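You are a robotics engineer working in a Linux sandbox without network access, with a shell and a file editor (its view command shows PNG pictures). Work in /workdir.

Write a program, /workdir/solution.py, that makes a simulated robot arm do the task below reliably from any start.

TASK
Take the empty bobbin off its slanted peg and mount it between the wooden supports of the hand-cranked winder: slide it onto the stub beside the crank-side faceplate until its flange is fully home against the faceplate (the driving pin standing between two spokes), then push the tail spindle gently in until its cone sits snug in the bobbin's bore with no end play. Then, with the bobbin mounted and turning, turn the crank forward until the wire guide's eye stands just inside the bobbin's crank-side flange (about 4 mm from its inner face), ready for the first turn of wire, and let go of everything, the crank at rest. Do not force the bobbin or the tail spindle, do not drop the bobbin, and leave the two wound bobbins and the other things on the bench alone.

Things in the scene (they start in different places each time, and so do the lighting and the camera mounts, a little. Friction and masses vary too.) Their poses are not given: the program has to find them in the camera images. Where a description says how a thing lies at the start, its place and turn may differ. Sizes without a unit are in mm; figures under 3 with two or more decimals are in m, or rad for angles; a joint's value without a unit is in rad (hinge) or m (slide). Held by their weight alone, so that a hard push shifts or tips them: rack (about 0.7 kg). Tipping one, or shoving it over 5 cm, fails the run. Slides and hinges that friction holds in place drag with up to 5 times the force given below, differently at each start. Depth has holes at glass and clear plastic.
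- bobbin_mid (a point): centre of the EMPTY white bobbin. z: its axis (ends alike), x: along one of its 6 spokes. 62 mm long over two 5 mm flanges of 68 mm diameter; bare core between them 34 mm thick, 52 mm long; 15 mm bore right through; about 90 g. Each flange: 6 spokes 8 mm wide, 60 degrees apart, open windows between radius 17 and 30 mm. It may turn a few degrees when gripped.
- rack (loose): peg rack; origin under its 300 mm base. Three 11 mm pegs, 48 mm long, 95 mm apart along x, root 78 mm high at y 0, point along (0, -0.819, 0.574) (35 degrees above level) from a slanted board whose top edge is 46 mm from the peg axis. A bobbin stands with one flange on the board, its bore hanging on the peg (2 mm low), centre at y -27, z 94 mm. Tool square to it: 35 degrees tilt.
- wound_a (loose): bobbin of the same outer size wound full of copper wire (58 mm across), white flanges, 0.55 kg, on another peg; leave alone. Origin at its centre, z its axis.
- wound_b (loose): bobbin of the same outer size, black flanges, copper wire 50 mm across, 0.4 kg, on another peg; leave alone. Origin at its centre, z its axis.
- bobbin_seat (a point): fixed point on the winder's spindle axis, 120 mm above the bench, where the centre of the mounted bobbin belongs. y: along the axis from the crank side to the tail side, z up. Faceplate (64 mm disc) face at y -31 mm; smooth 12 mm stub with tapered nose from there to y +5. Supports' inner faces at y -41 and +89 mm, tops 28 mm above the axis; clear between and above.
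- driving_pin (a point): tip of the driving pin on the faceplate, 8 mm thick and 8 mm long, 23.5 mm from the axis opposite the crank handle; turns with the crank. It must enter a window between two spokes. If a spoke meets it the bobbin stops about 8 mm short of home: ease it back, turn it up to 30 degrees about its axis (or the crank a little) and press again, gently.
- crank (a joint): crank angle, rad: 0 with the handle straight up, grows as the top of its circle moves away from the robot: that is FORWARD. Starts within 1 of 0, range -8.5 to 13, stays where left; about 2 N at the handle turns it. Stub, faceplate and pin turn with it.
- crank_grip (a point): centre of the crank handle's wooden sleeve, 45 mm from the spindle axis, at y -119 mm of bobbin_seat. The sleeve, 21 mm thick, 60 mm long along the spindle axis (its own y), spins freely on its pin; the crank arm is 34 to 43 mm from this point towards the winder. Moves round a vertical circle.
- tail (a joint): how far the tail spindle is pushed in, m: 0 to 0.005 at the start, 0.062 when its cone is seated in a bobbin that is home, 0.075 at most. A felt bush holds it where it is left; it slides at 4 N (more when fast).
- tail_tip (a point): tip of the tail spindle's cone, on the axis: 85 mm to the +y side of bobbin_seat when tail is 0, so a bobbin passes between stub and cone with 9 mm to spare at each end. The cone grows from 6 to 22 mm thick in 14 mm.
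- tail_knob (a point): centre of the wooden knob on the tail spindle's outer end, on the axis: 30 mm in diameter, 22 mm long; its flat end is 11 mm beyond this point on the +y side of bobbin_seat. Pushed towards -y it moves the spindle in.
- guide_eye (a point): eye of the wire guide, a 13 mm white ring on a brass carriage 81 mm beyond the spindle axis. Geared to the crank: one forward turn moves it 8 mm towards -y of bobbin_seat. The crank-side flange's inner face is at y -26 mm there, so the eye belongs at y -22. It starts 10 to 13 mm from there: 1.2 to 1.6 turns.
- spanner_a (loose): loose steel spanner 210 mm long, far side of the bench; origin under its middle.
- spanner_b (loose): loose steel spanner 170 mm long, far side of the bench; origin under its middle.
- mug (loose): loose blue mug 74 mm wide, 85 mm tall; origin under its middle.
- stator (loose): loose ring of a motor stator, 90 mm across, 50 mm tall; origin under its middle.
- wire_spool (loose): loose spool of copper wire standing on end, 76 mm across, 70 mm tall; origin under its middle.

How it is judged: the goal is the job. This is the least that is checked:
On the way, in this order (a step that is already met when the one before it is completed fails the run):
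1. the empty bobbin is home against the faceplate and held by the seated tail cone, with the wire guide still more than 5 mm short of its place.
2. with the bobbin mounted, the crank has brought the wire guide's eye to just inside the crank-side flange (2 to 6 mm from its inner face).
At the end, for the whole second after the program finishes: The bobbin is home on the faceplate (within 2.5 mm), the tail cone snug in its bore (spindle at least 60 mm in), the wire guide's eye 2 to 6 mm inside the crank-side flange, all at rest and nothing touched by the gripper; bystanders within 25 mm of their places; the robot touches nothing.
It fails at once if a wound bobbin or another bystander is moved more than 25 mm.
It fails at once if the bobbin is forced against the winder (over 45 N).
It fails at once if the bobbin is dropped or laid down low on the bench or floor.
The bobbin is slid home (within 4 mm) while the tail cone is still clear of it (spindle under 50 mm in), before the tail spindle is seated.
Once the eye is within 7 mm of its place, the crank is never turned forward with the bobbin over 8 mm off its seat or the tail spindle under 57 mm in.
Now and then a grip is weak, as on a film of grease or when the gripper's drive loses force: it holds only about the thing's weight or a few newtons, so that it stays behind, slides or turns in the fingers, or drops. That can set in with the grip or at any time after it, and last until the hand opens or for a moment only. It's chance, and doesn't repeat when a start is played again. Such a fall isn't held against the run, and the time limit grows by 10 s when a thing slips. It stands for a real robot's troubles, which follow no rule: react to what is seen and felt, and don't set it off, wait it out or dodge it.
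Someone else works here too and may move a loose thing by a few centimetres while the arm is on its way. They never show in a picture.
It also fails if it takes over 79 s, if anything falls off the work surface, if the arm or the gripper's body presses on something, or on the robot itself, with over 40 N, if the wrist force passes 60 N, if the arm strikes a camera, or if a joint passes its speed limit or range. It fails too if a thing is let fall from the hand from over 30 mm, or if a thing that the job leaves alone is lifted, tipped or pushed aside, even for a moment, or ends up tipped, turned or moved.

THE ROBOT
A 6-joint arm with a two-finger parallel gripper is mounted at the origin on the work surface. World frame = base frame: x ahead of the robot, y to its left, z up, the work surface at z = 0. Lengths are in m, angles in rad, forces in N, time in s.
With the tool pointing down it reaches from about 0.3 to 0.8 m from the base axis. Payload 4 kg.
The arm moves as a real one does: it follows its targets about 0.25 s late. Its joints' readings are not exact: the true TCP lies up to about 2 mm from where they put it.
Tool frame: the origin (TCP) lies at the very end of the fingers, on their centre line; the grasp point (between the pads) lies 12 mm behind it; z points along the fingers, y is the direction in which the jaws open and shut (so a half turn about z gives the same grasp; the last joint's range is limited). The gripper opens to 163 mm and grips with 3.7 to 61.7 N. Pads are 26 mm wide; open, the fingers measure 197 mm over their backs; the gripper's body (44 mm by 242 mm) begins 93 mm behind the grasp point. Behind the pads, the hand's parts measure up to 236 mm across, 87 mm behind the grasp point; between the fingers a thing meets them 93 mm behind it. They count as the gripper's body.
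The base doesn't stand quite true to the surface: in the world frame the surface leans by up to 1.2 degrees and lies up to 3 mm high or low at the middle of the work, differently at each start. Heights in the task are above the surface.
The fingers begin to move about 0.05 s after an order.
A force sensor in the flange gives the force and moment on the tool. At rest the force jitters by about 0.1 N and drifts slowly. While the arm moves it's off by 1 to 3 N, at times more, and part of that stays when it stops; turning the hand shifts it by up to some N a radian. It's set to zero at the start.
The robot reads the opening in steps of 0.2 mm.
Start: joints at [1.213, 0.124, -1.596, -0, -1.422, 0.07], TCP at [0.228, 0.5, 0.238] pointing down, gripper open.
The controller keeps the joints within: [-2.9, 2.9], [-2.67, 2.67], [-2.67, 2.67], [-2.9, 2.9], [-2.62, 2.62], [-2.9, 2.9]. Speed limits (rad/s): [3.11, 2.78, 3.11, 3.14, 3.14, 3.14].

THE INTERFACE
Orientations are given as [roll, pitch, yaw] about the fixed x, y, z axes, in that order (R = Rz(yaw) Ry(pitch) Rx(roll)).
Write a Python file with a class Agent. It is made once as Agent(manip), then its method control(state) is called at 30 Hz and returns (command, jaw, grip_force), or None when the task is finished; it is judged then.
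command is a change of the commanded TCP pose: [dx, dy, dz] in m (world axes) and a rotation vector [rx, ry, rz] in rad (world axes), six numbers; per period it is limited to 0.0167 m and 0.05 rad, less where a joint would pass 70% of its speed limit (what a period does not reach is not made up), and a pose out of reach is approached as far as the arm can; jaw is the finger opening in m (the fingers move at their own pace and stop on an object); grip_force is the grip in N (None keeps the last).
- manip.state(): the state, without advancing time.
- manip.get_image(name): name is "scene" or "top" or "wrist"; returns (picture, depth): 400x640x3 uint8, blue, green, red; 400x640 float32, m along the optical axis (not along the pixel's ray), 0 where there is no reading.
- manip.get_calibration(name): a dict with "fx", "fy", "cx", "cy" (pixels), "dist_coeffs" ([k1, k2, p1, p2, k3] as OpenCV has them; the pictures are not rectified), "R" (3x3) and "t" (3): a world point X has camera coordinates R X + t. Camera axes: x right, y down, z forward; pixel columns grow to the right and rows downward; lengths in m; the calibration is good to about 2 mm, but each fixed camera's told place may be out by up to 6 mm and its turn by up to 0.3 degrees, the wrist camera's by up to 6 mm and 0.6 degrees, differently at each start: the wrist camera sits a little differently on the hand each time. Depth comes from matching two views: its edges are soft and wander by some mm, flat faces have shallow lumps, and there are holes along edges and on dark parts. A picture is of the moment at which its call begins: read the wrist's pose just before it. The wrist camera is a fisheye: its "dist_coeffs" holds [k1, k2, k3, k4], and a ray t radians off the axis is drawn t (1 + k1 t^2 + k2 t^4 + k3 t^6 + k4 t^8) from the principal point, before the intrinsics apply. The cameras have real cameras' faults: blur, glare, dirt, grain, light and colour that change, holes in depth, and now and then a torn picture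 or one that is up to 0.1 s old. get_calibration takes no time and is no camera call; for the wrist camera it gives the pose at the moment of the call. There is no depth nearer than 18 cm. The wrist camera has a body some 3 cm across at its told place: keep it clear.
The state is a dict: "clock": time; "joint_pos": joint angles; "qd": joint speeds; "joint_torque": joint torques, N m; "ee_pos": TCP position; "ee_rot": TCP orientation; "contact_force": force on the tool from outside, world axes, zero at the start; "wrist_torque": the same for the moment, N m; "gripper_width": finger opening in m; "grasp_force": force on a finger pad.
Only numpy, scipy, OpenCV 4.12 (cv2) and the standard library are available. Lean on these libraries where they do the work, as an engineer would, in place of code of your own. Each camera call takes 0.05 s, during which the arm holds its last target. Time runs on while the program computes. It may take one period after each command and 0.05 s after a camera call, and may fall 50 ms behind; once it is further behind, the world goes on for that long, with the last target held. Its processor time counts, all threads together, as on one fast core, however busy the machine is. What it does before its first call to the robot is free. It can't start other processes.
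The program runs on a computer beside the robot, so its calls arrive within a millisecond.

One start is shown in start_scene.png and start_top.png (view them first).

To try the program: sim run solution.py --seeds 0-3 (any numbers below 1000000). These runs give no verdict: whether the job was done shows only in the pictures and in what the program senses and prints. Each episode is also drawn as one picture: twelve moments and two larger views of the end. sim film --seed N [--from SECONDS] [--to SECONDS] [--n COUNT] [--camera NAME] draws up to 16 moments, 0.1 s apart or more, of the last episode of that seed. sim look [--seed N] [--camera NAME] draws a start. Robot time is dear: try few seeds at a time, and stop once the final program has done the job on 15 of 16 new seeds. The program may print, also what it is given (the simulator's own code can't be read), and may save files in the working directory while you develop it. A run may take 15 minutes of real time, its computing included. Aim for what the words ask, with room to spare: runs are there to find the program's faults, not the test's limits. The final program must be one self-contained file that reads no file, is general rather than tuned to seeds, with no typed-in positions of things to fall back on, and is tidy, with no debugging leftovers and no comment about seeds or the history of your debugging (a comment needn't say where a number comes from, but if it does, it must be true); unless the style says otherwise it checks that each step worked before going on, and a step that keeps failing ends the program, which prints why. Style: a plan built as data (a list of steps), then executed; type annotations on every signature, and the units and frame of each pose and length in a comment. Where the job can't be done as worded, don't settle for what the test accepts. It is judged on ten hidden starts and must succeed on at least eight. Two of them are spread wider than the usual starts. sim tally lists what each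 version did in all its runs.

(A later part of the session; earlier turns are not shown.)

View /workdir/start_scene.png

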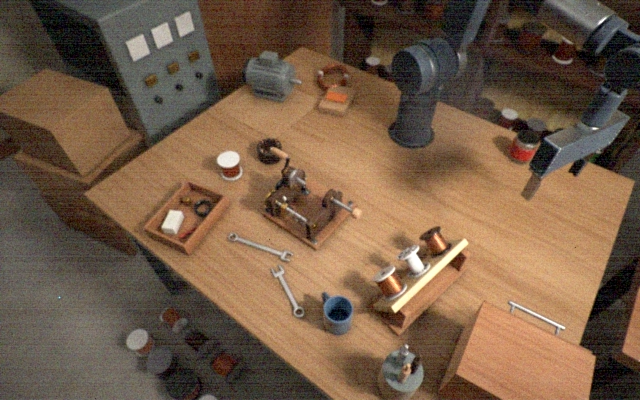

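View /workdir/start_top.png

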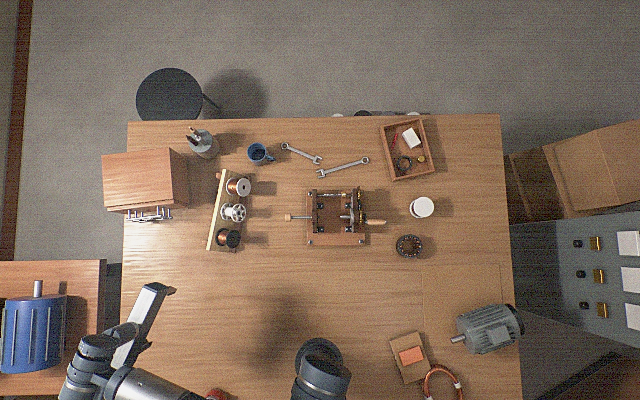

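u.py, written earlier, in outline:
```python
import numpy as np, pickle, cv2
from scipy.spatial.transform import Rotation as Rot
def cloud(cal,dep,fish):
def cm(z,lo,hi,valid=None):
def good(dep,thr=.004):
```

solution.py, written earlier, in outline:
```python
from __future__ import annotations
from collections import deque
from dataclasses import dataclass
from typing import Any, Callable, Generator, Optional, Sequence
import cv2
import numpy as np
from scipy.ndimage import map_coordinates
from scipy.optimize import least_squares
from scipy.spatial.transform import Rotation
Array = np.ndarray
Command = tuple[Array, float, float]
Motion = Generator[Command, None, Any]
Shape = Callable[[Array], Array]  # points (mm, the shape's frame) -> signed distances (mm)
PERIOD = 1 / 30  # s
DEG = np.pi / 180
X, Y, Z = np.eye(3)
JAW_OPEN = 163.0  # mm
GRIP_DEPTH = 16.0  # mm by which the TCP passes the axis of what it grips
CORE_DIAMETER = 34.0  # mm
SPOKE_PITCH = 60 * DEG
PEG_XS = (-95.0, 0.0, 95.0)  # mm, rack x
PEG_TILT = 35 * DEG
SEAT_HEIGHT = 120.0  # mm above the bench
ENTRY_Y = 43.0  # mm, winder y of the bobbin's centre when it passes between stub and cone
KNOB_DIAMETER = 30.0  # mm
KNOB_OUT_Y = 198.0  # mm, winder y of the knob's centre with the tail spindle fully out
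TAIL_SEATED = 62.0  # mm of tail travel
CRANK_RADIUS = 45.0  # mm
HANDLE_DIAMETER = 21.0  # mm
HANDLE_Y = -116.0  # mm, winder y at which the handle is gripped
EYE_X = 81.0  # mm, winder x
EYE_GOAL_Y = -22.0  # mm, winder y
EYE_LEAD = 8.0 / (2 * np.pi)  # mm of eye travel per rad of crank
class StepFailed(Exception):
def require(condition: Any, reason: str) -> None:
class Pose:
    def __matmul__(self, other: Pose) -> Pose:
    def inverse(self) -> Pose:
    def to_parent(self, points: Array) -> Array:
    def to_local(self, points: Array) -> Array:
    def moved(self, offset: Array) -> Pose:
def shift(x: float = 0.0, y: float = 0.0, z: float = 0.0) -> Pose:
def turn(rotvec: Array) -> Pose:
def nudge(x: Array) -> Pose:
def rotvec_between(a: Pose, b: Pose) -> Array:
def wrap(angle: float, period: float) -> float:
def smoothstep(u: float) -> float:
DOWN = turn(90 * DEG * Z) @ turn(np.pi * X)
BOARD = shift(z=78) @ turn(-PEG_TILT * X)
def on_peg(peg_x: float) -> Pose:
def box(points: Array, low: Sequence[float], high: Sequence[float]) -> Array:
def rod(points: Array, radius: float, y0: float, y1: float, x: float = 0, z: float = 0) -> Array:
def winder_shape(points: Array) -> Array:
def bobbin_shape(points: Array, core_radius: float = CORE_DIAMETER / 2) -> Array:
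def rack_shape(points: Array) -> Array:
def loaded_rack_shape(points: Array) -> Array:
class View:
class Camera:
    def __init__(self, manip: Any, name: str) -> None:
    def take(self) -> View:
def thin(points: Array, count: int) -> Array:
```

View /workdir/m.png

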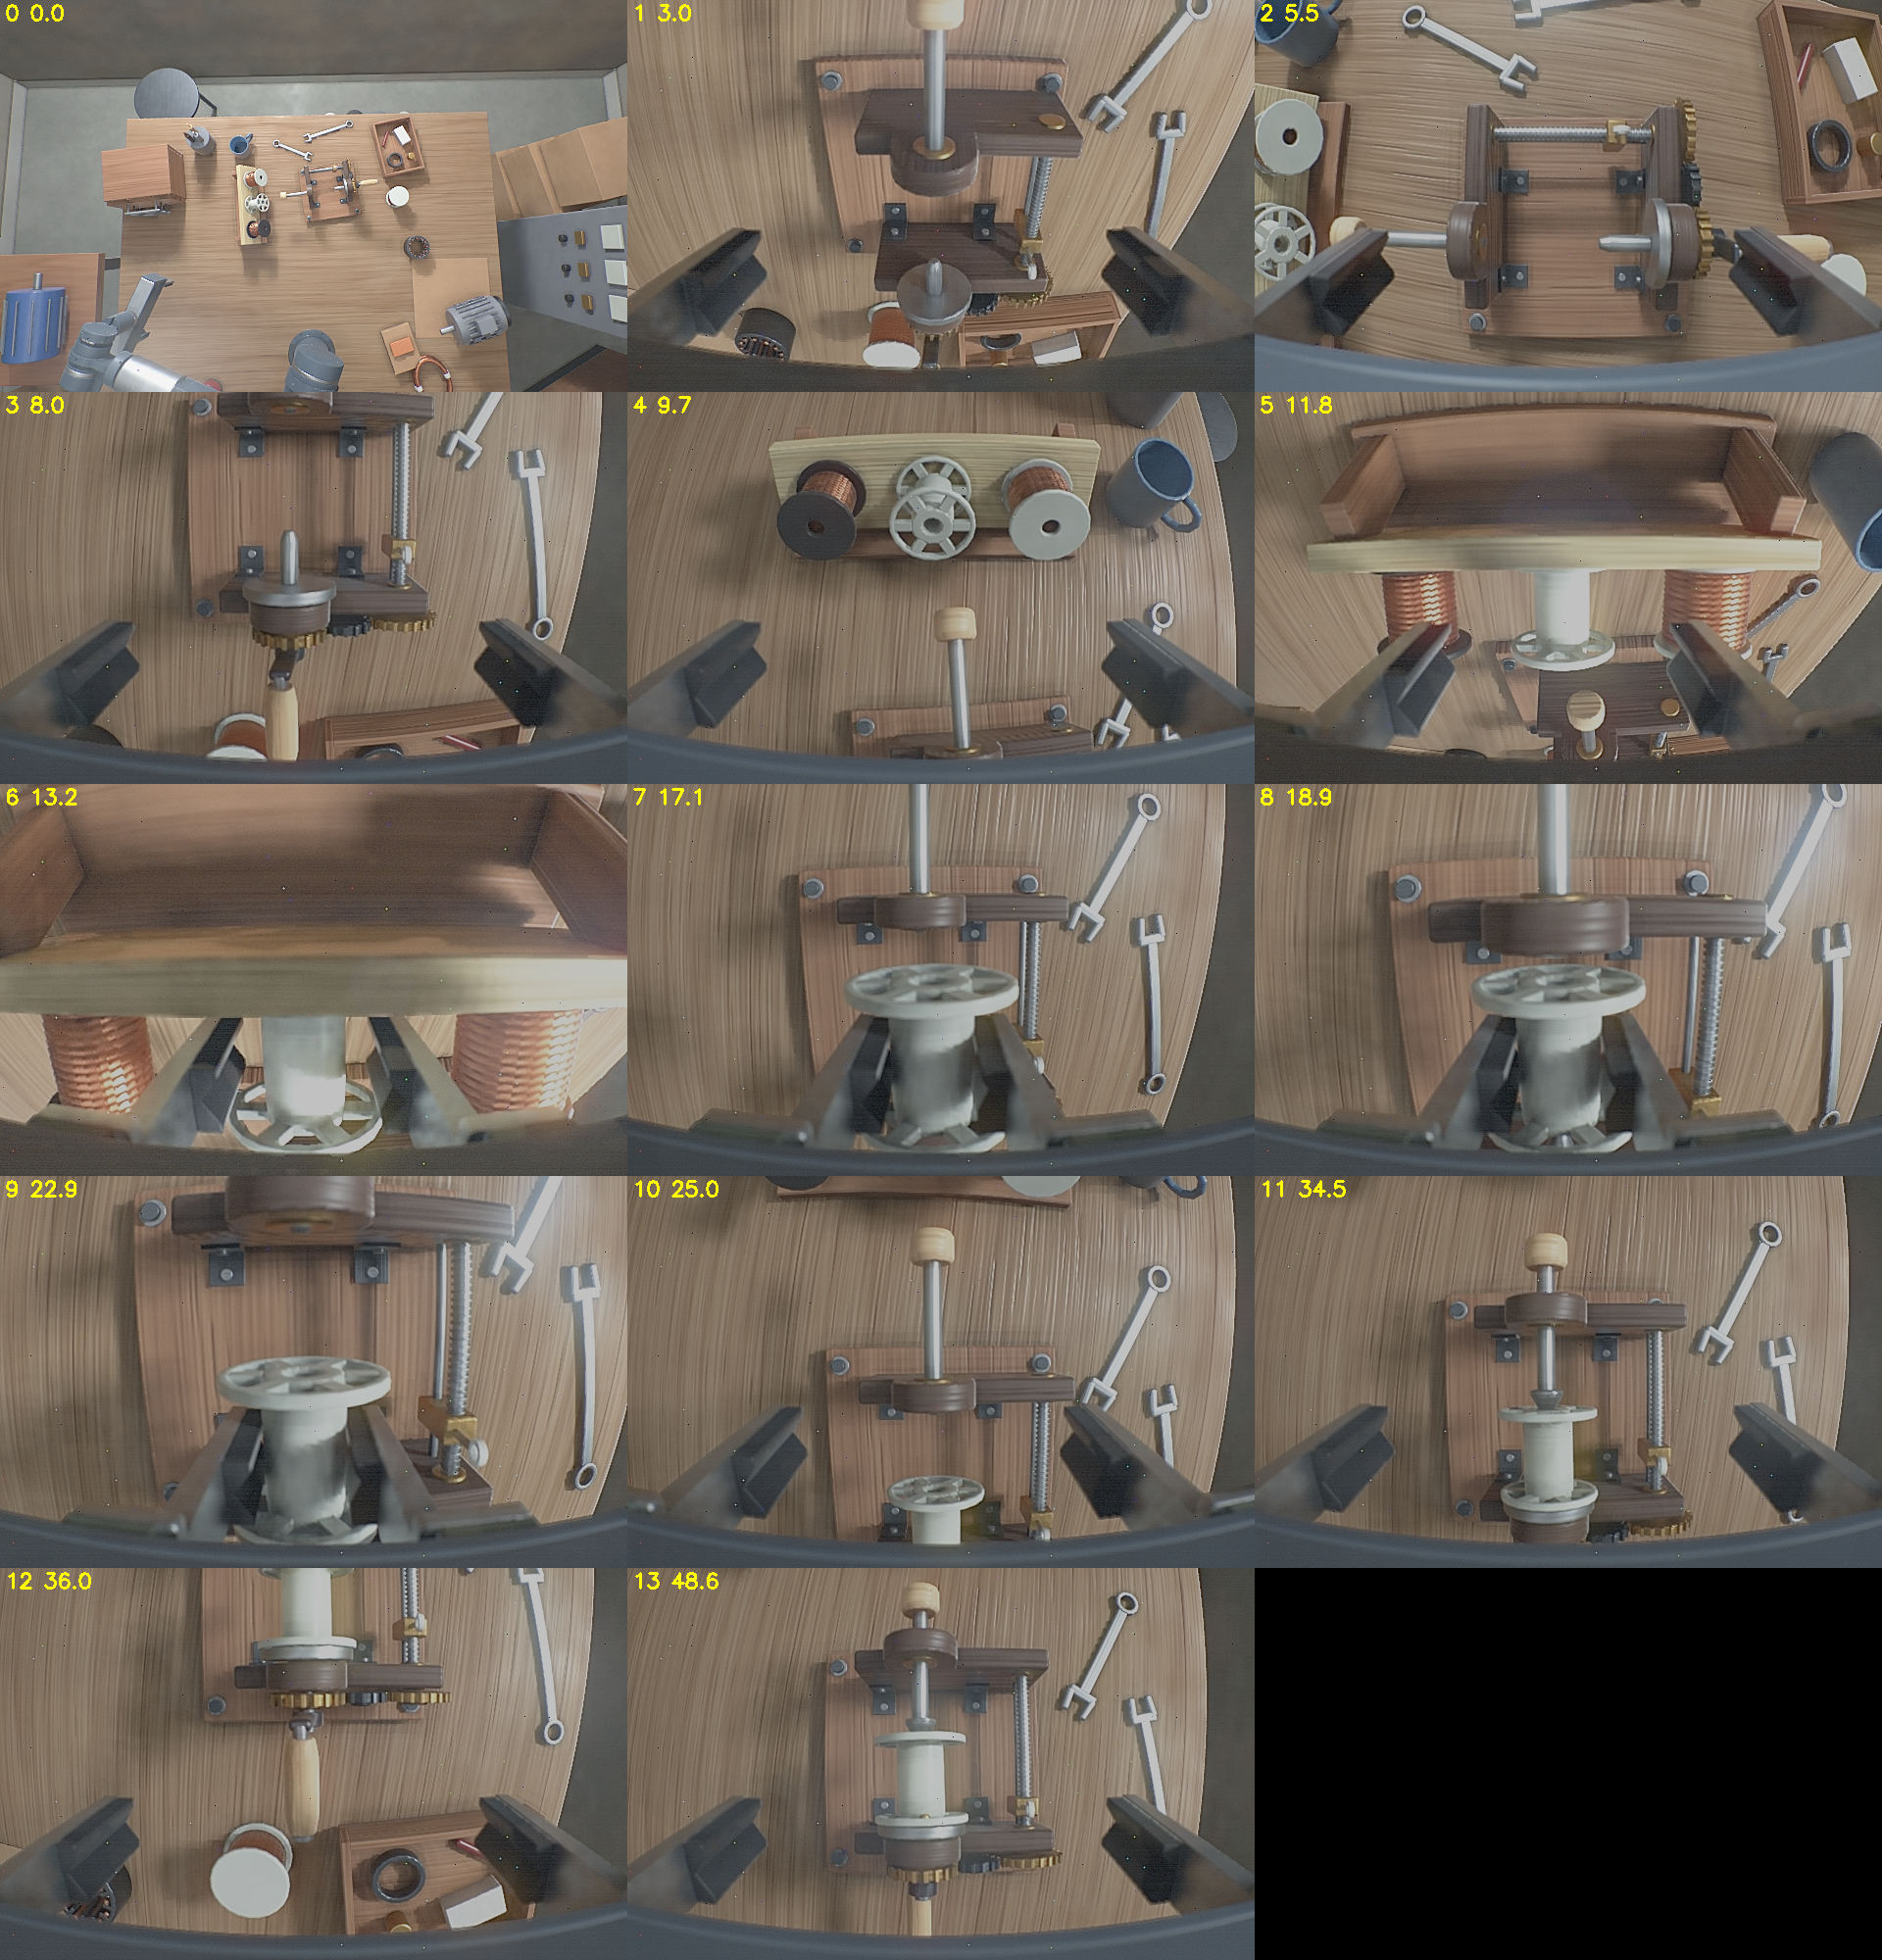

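```bash
cd /workdir; cat > ld.py <<'E'
from u import *
import solution as S
from solution import *
def load(f):
    d=pickle.load(open(f,'rb'))
    class M:
        def get_calibration(s,n): return d['cal'][n]
    cams={n:Camera(M(),n) for n in ('top','wrist')}
    out=[]
    for v in d['views']:
        dep=v['depth'];k=np.ones((5,5),np.uint8);a,b=cv2.erode(dep,k),cv2.dilate(dep,k)
        w=View(Pose(*v['cam']),v['image'],cams[v['name']].rays*dep[...,None],dep>0,(a>0)&(b-a<16))
        out.append(w)
    return d,out,cams
E
cat > t3.py <<'E'
from ld import *
d,V,cams=load('data/r_624_-103.pkl')
W=Pose(*d['winder']);M=Pose(*d['views'][-1]['mount'])
for i in (1,2,3,7,10,11,12,13):
    v=V[i];L=W.to_local((v.camera@M).to_parent(v.points[v.valid]));Ls=W.to_local((v.camera@M).to_parent(v.points[v.smooth]))
    r=[]
    for f in (measure_crank,measure_eye,measure_tail,measure_mounted_bobbin):
        try:r.append(round(f(L),3))
        except StepFailed: r.append(None)
    s=Ls[sample_winder(Ls,1200)]
    print(i,r,inlier_share(winder_shape(s)),fit_pose(winder_shape,shift(),s,(1,)).p)
v=V[0];P=v.camera.to_parent(v.points[v.valid]);C=v.image[v.valid]
for y in range(480,760,20):
    print(y,[int(np.percentile(np.r_[0,P[within(P,(x,y,-20),(x+30,y+20,400)),2]],70)) for x in range(400,850,30)])
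ims=[]
for i in (2,11,13):
    v=V[i];L=W.to_local((v.camera@M).to_parent(v.points[v.valid]));C=v.image[v.valid];m=(L[:,2]>-34)&(L[:,0]>-40)
    ims.append(np.hstack([ortho(L[m]/1000,C[m],1,0,(-60,160),(-40,100),L[m,2],4),ortho(L[m]/1000,C[m],1,2,(-60,160),(-70,70),L[m,0],4)]))
cv2.imwrite('m.png',np.vstack(ims))
E
python3 t3.py
```

View /workdir/m.png

```text
1 [None, -11.417, 3.427, None] 0.9608333333333333 [-0.1015  0.0407  0.1185]
2 [-0.081, -9.76, 3.527, None] 0.9633333333333334 [ 0.1556 -0.025  -0.0261]
3 [-0.089, -10.454, None, None] 0.9458333333333333 [ 0.0506  0.0331 -0.0303]
7 [None, -7.539, None, None] 0.96 [-0.0273 -1.1851 -0.0772]
10 [None, -7.67, 1.86, 0.284] 0.7583333333333333 [-1.0376  1.9445 -0.035 ]
11 [None, -9.973, 59.496, 0.725] 0.69 [-0.8391  1.7115 -0.0799]
12 [-0.073, -11.305, None, 1.049] 0.7041666666666667 [1.1184 2.3603 0.3307]
13 [-2.99, -21.646, 60.081, 1.86] 0.74 [-0.2102  0.4097  0.0588]
480 [10, 9, 9, 9, 8, 12, 12, 9, 0, 1, 3, -3, 2, 3, 39]
500 [11, 11, 10, 12, 8, 13, 140, 163, 158, 140, 138, 139, 127, 2, 6]
520 [10, 9, 8, 9, 7, 7, 162, 175, 175, 173, 173, 170, 172, 31, 0]
540 [7, 9, 8, 7, 10, 8, 163, 173, 173, 172, 175, 175, 165, 54, 0]
560 [7, 10, 10, 8, 76, 52, 165, 176, 171, 172, 177, 176, 165, 85, 4]
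580 [7, 9, 7, 11, 99, 120, 169, 175, 173, 175, 172, 175, 166, 117, 17]
600 [8, 11, 11, 11, 100, 125, 170, 175, 172, 175, 170, 173, 174, 0, 8]
620 [8, 5, 11, 11, 75, 110, 171, 174, 171, 176, 173, 175, 173, 0, 2]
640 [7, 3, 8, 9, 92, 130, 173, 173, 174, 175, 172, 175, 171, 41, 2]
660 [8, 6, 8, 10, 98, 148, 177, 173, 172, 174, 174, 175, 168, 59, 0]
680 [6, 5, 6, 11, 23, 156, 176, 177, 176, 174, 177, 173, 168, 49, 7]
700 [9, 10, 10, 11, 13, 165, 176, 174, 176, 171, 176, 174, 169, 34, 6]
720 [5, 11, 9, 9, 9, 162, 177, 176, 175, 173, 171, 172, 168, 35, 4]
740 [9, 17, 7, 12, 11, 97, 0, 171, 173, 169, 170, 174, 144, 12, 0]
```

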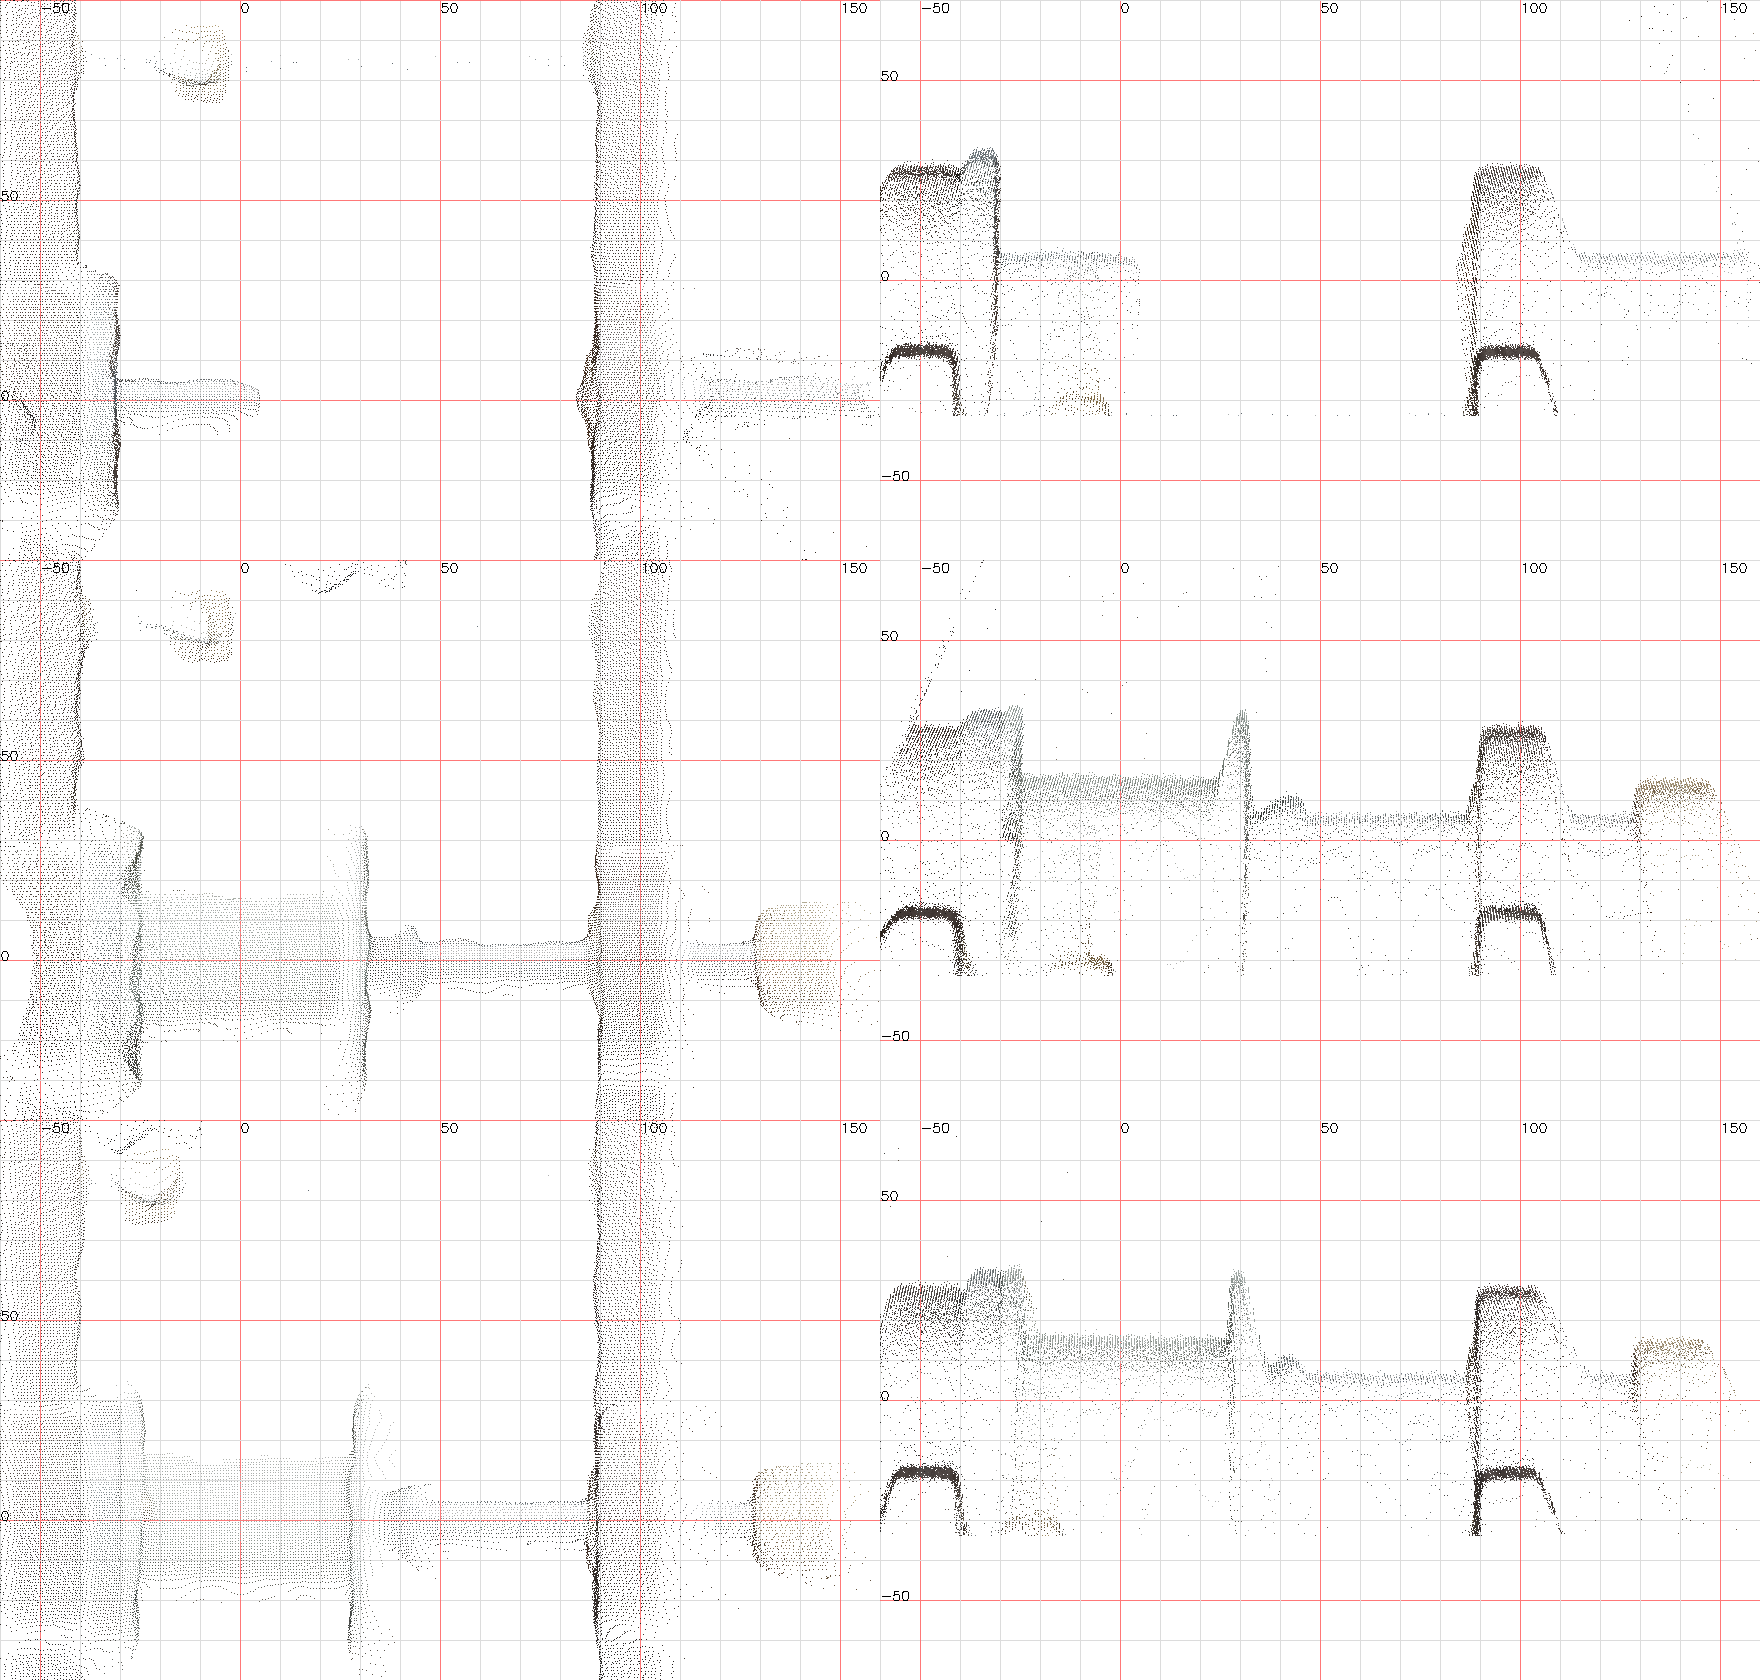

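```bash
cd /workdir; cat > t4.py <<'E'
from ld import *
from scipy.optimize import minimize
import time,sys
def rim_pixels(trials, to_camera, matrix):
    # trials: n x 3 (tool x, tool z, pitch)
    phi=np.linspace(0,2*np.pi,40,endpoint=False)
    a=np.array([-31,-26,26,31.])[None,:,None]; c,s=np.cos(trials[:,2])[:,None,None],np.sin(trials[:,2])[:,None,None]
    r=34*np.cos(phi)
    P=np.stack(np.broadcast_arrays(trials[:,0,None,None]+a*c+r*s,34*np.sin(phi),trials[:,1,None,None]-a*s+r*c),-1)
    Q=to_camera.to_parent(P)@matrix.T
    return Q[...,:2]/Q[...,2:]
def score(trials,to_camera,matrix,grad):
    px=rim_pixels(trials,to_camera,matrix)
    t=np.roll(px,-1,2)-np.roll(px,1,2)
    n=np.stack([t[...,1],-t[...,0]],-1)
    out=px-px[:,[1,0,3,2]]
    ctr=px.mean(2,keepdims=True)
    n*=np.sign((n*(px-ctr)).sum(-1,keepdims=True))
    sil=(n*out).sum(-1)>0
    n/=np.linalg.norm(n,axis=-1,keepdims=True)+1e-9
    g=cv2.remap(grad,px.reshape(len(px),-1,2).astype(np.float32),None,cv2.INTER_LINEAR).reshape(px.shape)
    return (-(g*n).sum(-1)*sil).sum((1,2))/80,px,sil
def gradient(im,s):
    b=cv2.GaussianBlur(np.log(im[...,0].astype(np.float32)+20),(0,0),s)
    g=np.dstack([cv2.Sobel(b,-1,1,0),cv2.Sobel(b,-1,0,1)])*s/8
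    return g/(np.linalg.norm(g,axis=2,keepdims=True)+.1)
d,V,cams=load(sys.argv[1]);cam=cams['wrist'];o=[]
for i in map(int,sys.argv[2:]):
    v=V[i];t0=time.time()
    tc=(v.camera@Pose(*d['views'][i]['mount'])).inverse()@Pose(*d['views'][i]['tool'])
    im=cv2.fisheye.undistortImage(v.image,cam.matrix,cam.distortion,Knew=cam.matrix)
    T=np.stack(np.meshgrid(np.arange(-15,15.1,1.5),np.arange(-31,6,3.),np.arange(-24,25,3)*DEG),-1).reshape(-1,3)
    s=score(T,tc,cam.matrix,gradient(im,3))[0];k=np.argsort(-s)[:4];print(T[k]*[1,1,1/DEG],s[k])
    g=gradient(im,1.3)
    r=minimize(lambda x:-score(x[None],tc,cam.matrix,g)[0][0],T[k[0]],method='Nelder-Mead',options=dict(initial_simplex=T[k[0]]+np.vstack([np.zeros(3),np.diag([1,2,.03])]),xatol=.02,fatol=1e-3))
    print(i,r.x*[1,1,1/DEG],r.fun,time.time()-t0)
    _,px,sil=score(r.x[None],tc,cam.matrix,g)
    im=cv2.resize(im[140:,170:470],None,fx=2,fy=2)
    for p in px[sil]: cv2.circle(im,tuple(((p-[170,140]+.25)*2).astype(int)),1,(0,0,255),-1)
    o.append(im)
cv2.imwrite('m.png',np.hstack(o))
E
python3 t4.py data/r_624_-103.pkl 7 8 9
```

View /workdir/m.png

```text
[[-15.   2. -18.]
 [-15.   2. -21.]
 [-12.  -1. -21.]
 [-15.   5. -15.]] [0.2807 0.2758 0.2573 0.2533]
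7 [-15.8456   4.5925 -19.1863] -0.22600446299207272 0.6073360443115234
[[-15.    5.  -15. ]
 [-13.5   2.  -15. ]
 [-15.    2.  -18. ]
 [-15.    5.  -18. ]] [0.3011 0.2963 0.2906 0.2878]
8 [-14.7235   3.6158 -15.762 ] -0.22388363243899584 0.4101996421813965
[[-13.5   2.  -18. ]
 [-15.    5.  -18. ]
 [-12.   -1.  -21. ]
 [-13.5   2.  -15. ]] [0.2758 0.2642 0.264  0.2576]
9 [-14.7116   4.2023 -16.0238] -0.18753259618712062 0.3891868591308594
```

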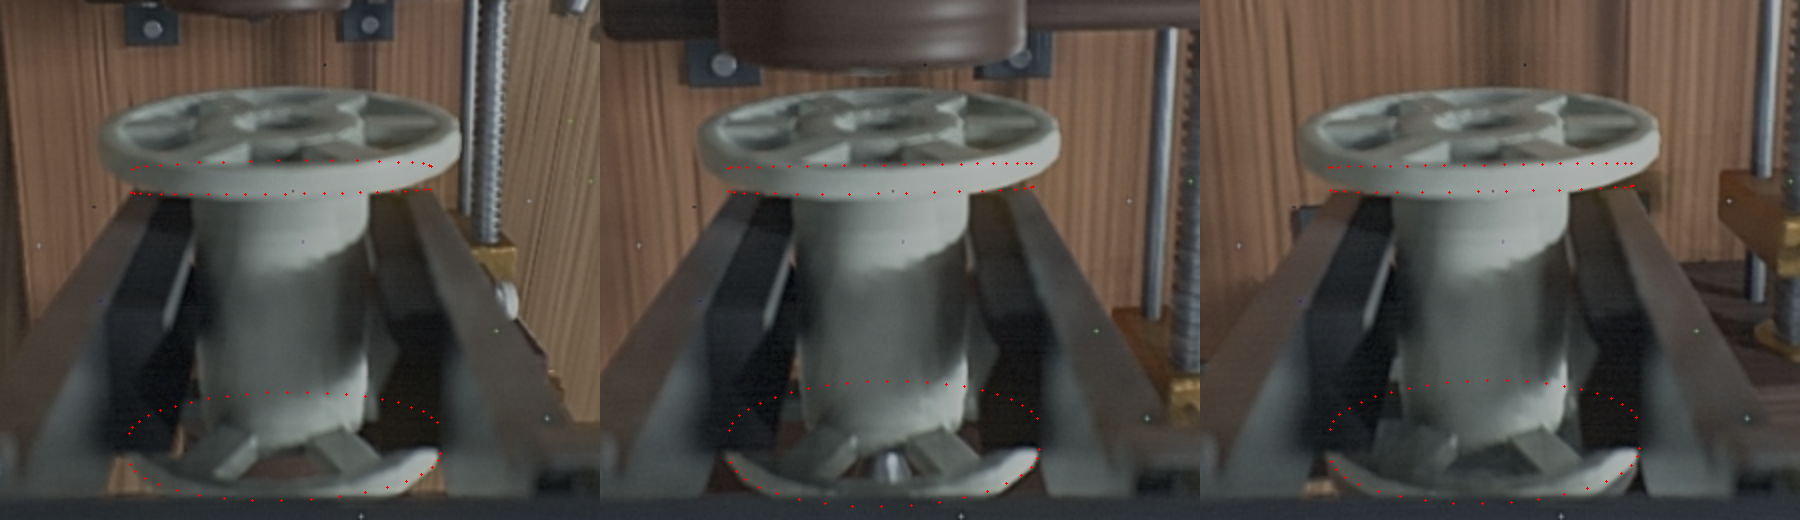

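```bash
cd /workdir; python3 - <<'E'
s=open('t4.py').read()
s=s.replace("b=cv2.GaussianBlur(np.log(im[...,0].astype(np.float32)+20),(0,0),s)","l=np.log(im.astype(np.float32)+25);b=cv2.GaussianBlur(l@np.float32([1.5,2,-3]),(0,0),s)")
s=s.replace("    g=gradient(im,1.3)\n","    g=gradient(im,1.3);print('nom',score(np.array([[0,-15,0.]]),tc,cam.matrix,gradient(im,3))[0])\n")
s=s.replace("    o.append(im)","    l=np.log(v.image[140:,170:470].astype(np.float32)+25)@np.float32([1.5,2,-3]);o.append(np.vstack([im,cv2.resize(cm(l,0,3),None,fx=2,fy=2)]))")
open('t4.py','w').write(s)
E
python3 t4.py data/r_624_-103.pkl 7 8 9
```

View /workdir/m.png

```text
[[  0.  -10.    0. ]
 [  0.  -13.    0. ]
 [  1.5 -13.    0. ]
 [  1.5 -16.    0. ]] [0.3325 0.3304 0.3169 0.3097]
nom [0.273]
7 [  0.6876 -13.3005   0.1425] -0.3209236389924849 0.6857752799987793
[[  0.  -10.    0. ]
 [  0.  -13.    0. ]
 [  1.5 -13.    0. ]
 [ -1.5  -7.    0. ]] [0.3456 0.3389 0.3266 0.3155]
nom [0.2663]
8 [  0.6142 -13.2445   0.0631] -0.3356222890596399 0.4814736843109131
[[  0.  -10.    0. ]
 [  0.  -13.    0. ]
 [  1.5 -13.    0. ]
 [  1.5 -16.    0. ]] [0.3404 0.3304 0.3251 0.3146]
nom [0.2727]
9 [  0.4625 -12.8033  -0.3188] -0.32756797729483605 0.42038822174072266
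```

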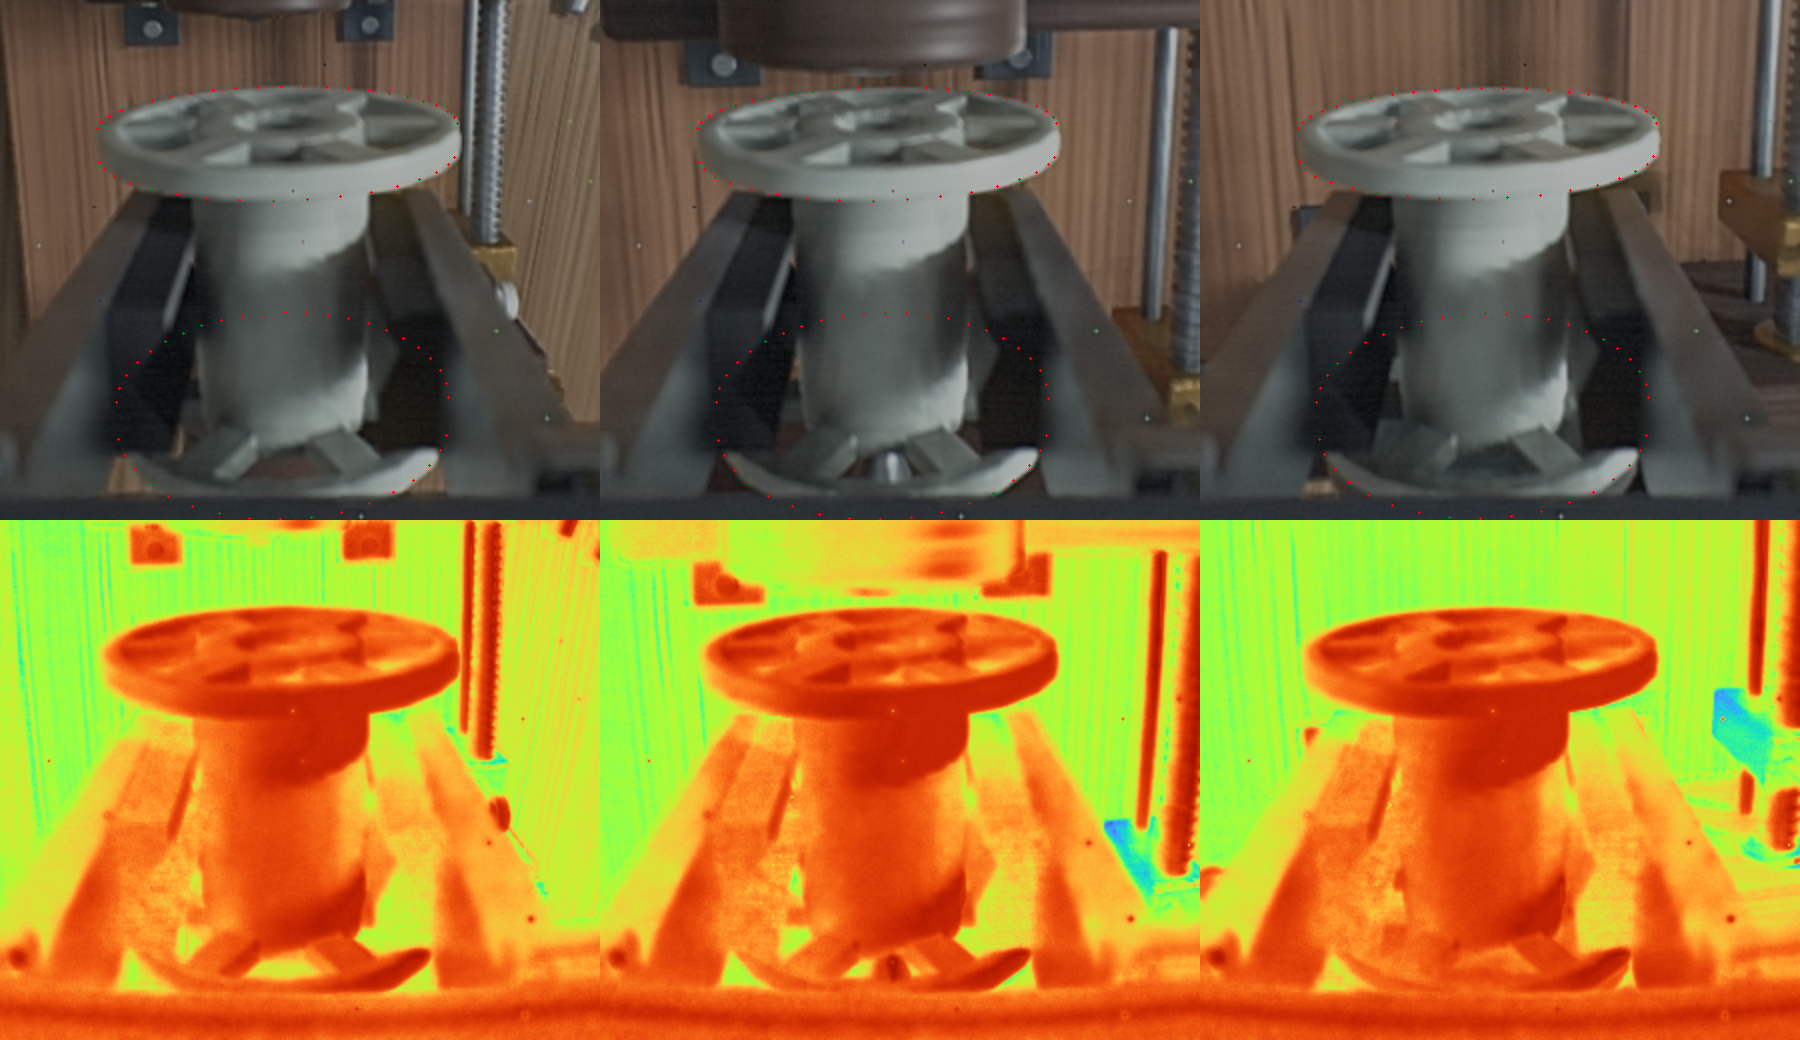

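```bash
cd /workdir; cat > t5.py <<'E'
from u import *
from scipy.optimize import least_squares
L=pickle.load(open('data/r_624_-103.pkl','rb'))['log'][::10]
def fk(q,k):
    h,a,b,c,d=k
    R=Rot.from_euler('z',q[0]);p=np.array([0,0,h]);R=R*Rot.from_euler('y',q[1]);p=p+R.apply([0,0,a]);R=R*Rot.from_euler('y',-q[2]);p=p+R.apply([d,0,b])
    R=R*Rot.from_euler('z',q[3])*Rot.from_euler('y',-q[4])*Rot.from_euler('z',q[5]);return p+R.apply([0,0,c]),R
r=least_squares(lambda k:np.concatenate([fk(l[15:21],k)[0]-l[1:4] for l in L]),[280,410,400,300,0]);print(r.x,abs(r.fun).max())
h,a,b,c,d=r.x
for x in (400,440,480,620,660,700):
    o=[]
    for roll in (-30,-15,0,15,30):
        w=np.array([np.hypot(x+(c-16)*np.sin(np.radians(roll)),120),120+(c-16)*np.cos(np.radians(roll))-h]);o.append(np.arccos((w@w-a*a-b*b)/(2*a*b)))
    print(x,np.array(o))
E
python3 t5.py
```

```text
[294.7427 375.8499 501.0602 367.6717 -14.7838] 44.06788952830176
400 [2.5414 2.3154 2.0892 1.8661 1.6492]
440 [2.4549 2.2241 1.9892 1.7543 1.5225]
480 [2.3646 2.1287 1.8845 1.6363 1.3864]
620 [2.0207 1.7602 1.4703 1.1472 0.7628]
660 [1.9138 1.6425 1.3323 0.9687 0.4597]
700 [1.802  1.5173 1.1803 0.7523    nan]
/workdir/t5.py:13: RuntimeWarning: invalid value encountered in arccos
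  w=np.array([np.hypot(x+(c-16)*np.sin(np.radians(roll)),120),120+(c-16)*np.cos(np.radians(roll))-h]);o.append(np.arccos((w@w-a*a-b*b)/(2*a*b)))
```

```bash
cd /workdir; sed -i "s/Rot.from_euler('z',q\[3\])/Rot.from_euler('z',-q[3])/" t5.py; python3 t5.py
```

```text
[  24.1863  169.0633  584.4957 -186.4819   46.9384] 154.65106637433996
400 [2.0911 2.3666 2.7741    nan    nan]
440 [1.861  2.1214 2.4391 2.9993    nan]
480 [1.6298 1.8921 2.1859 2.5408    nan]
620 [0.5282 1.0031 1.3672 1.691  1.9896]
660 [   nan 0.6129 1.0914 1.4526 1.7606]
700 [   nan    nan 0.7429 1.1897 1.5251]
/workdir/t5.py:13: RuntimeWarning: invalid value encountered in arccos
  w=np.array([np.hypot(x+(c-16)*np.sin(np.radians(roll)),120),120+(c-16)*np.cos(np.radians(roll))-h]);o.append(np.arccos((w@w-a*a-b*b)/(2*a*b)))
```

```bash
cd /workdir; sed -i "s/Rot.from_euler('z',-q\[3\])/Rot.from_euler('z',q[3])/; s/h,a,b,c,d=k/h,a,b,c,d,e,f,g=k/; s/\[0,0,a\]/[g,e,a]/; s/p+R.apply(\[0,0,c\])/p+R.apply([f,0,c])/; s/300,0\]/300,0,0,0,0]/; s/h,a,b,c,d=r.x/h,a,b,c=r.x[:4]/" t5.py; python3 t5.py
```

```text
[283.9277 353.1505 504.049  336.3297 -18.1404 -30.5585   8.2976   4.762 ] 19.94870010802515
400 [2.5424 2.3208 2.1006 1.885  1.6769]
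440 [2.4455 2.2217 1.9943 1.7681 1.5464]
480 [2.3462 2.119  1.8835 1.6449 1.4063]
620 [1.9751 1.7252 1.4455 1.1332 0.7636]
660 [1.8604 1.5994 1.2987 0.9444 0.4461]
700 [1.7404 1.465  1.1356 0.7111    nan]
/workdir/t5.py:13: RuntimeWarning: invalid value encountered in arccos
  w=np.array([np.hypot(x+(c-16)*np.sin(np.radians(roll)),120),120+(c-16)*np.cos(np.radians(roll))-h]);o.append(np.arccos((w@w-a*a-b*b)/(2*a*b)))
```

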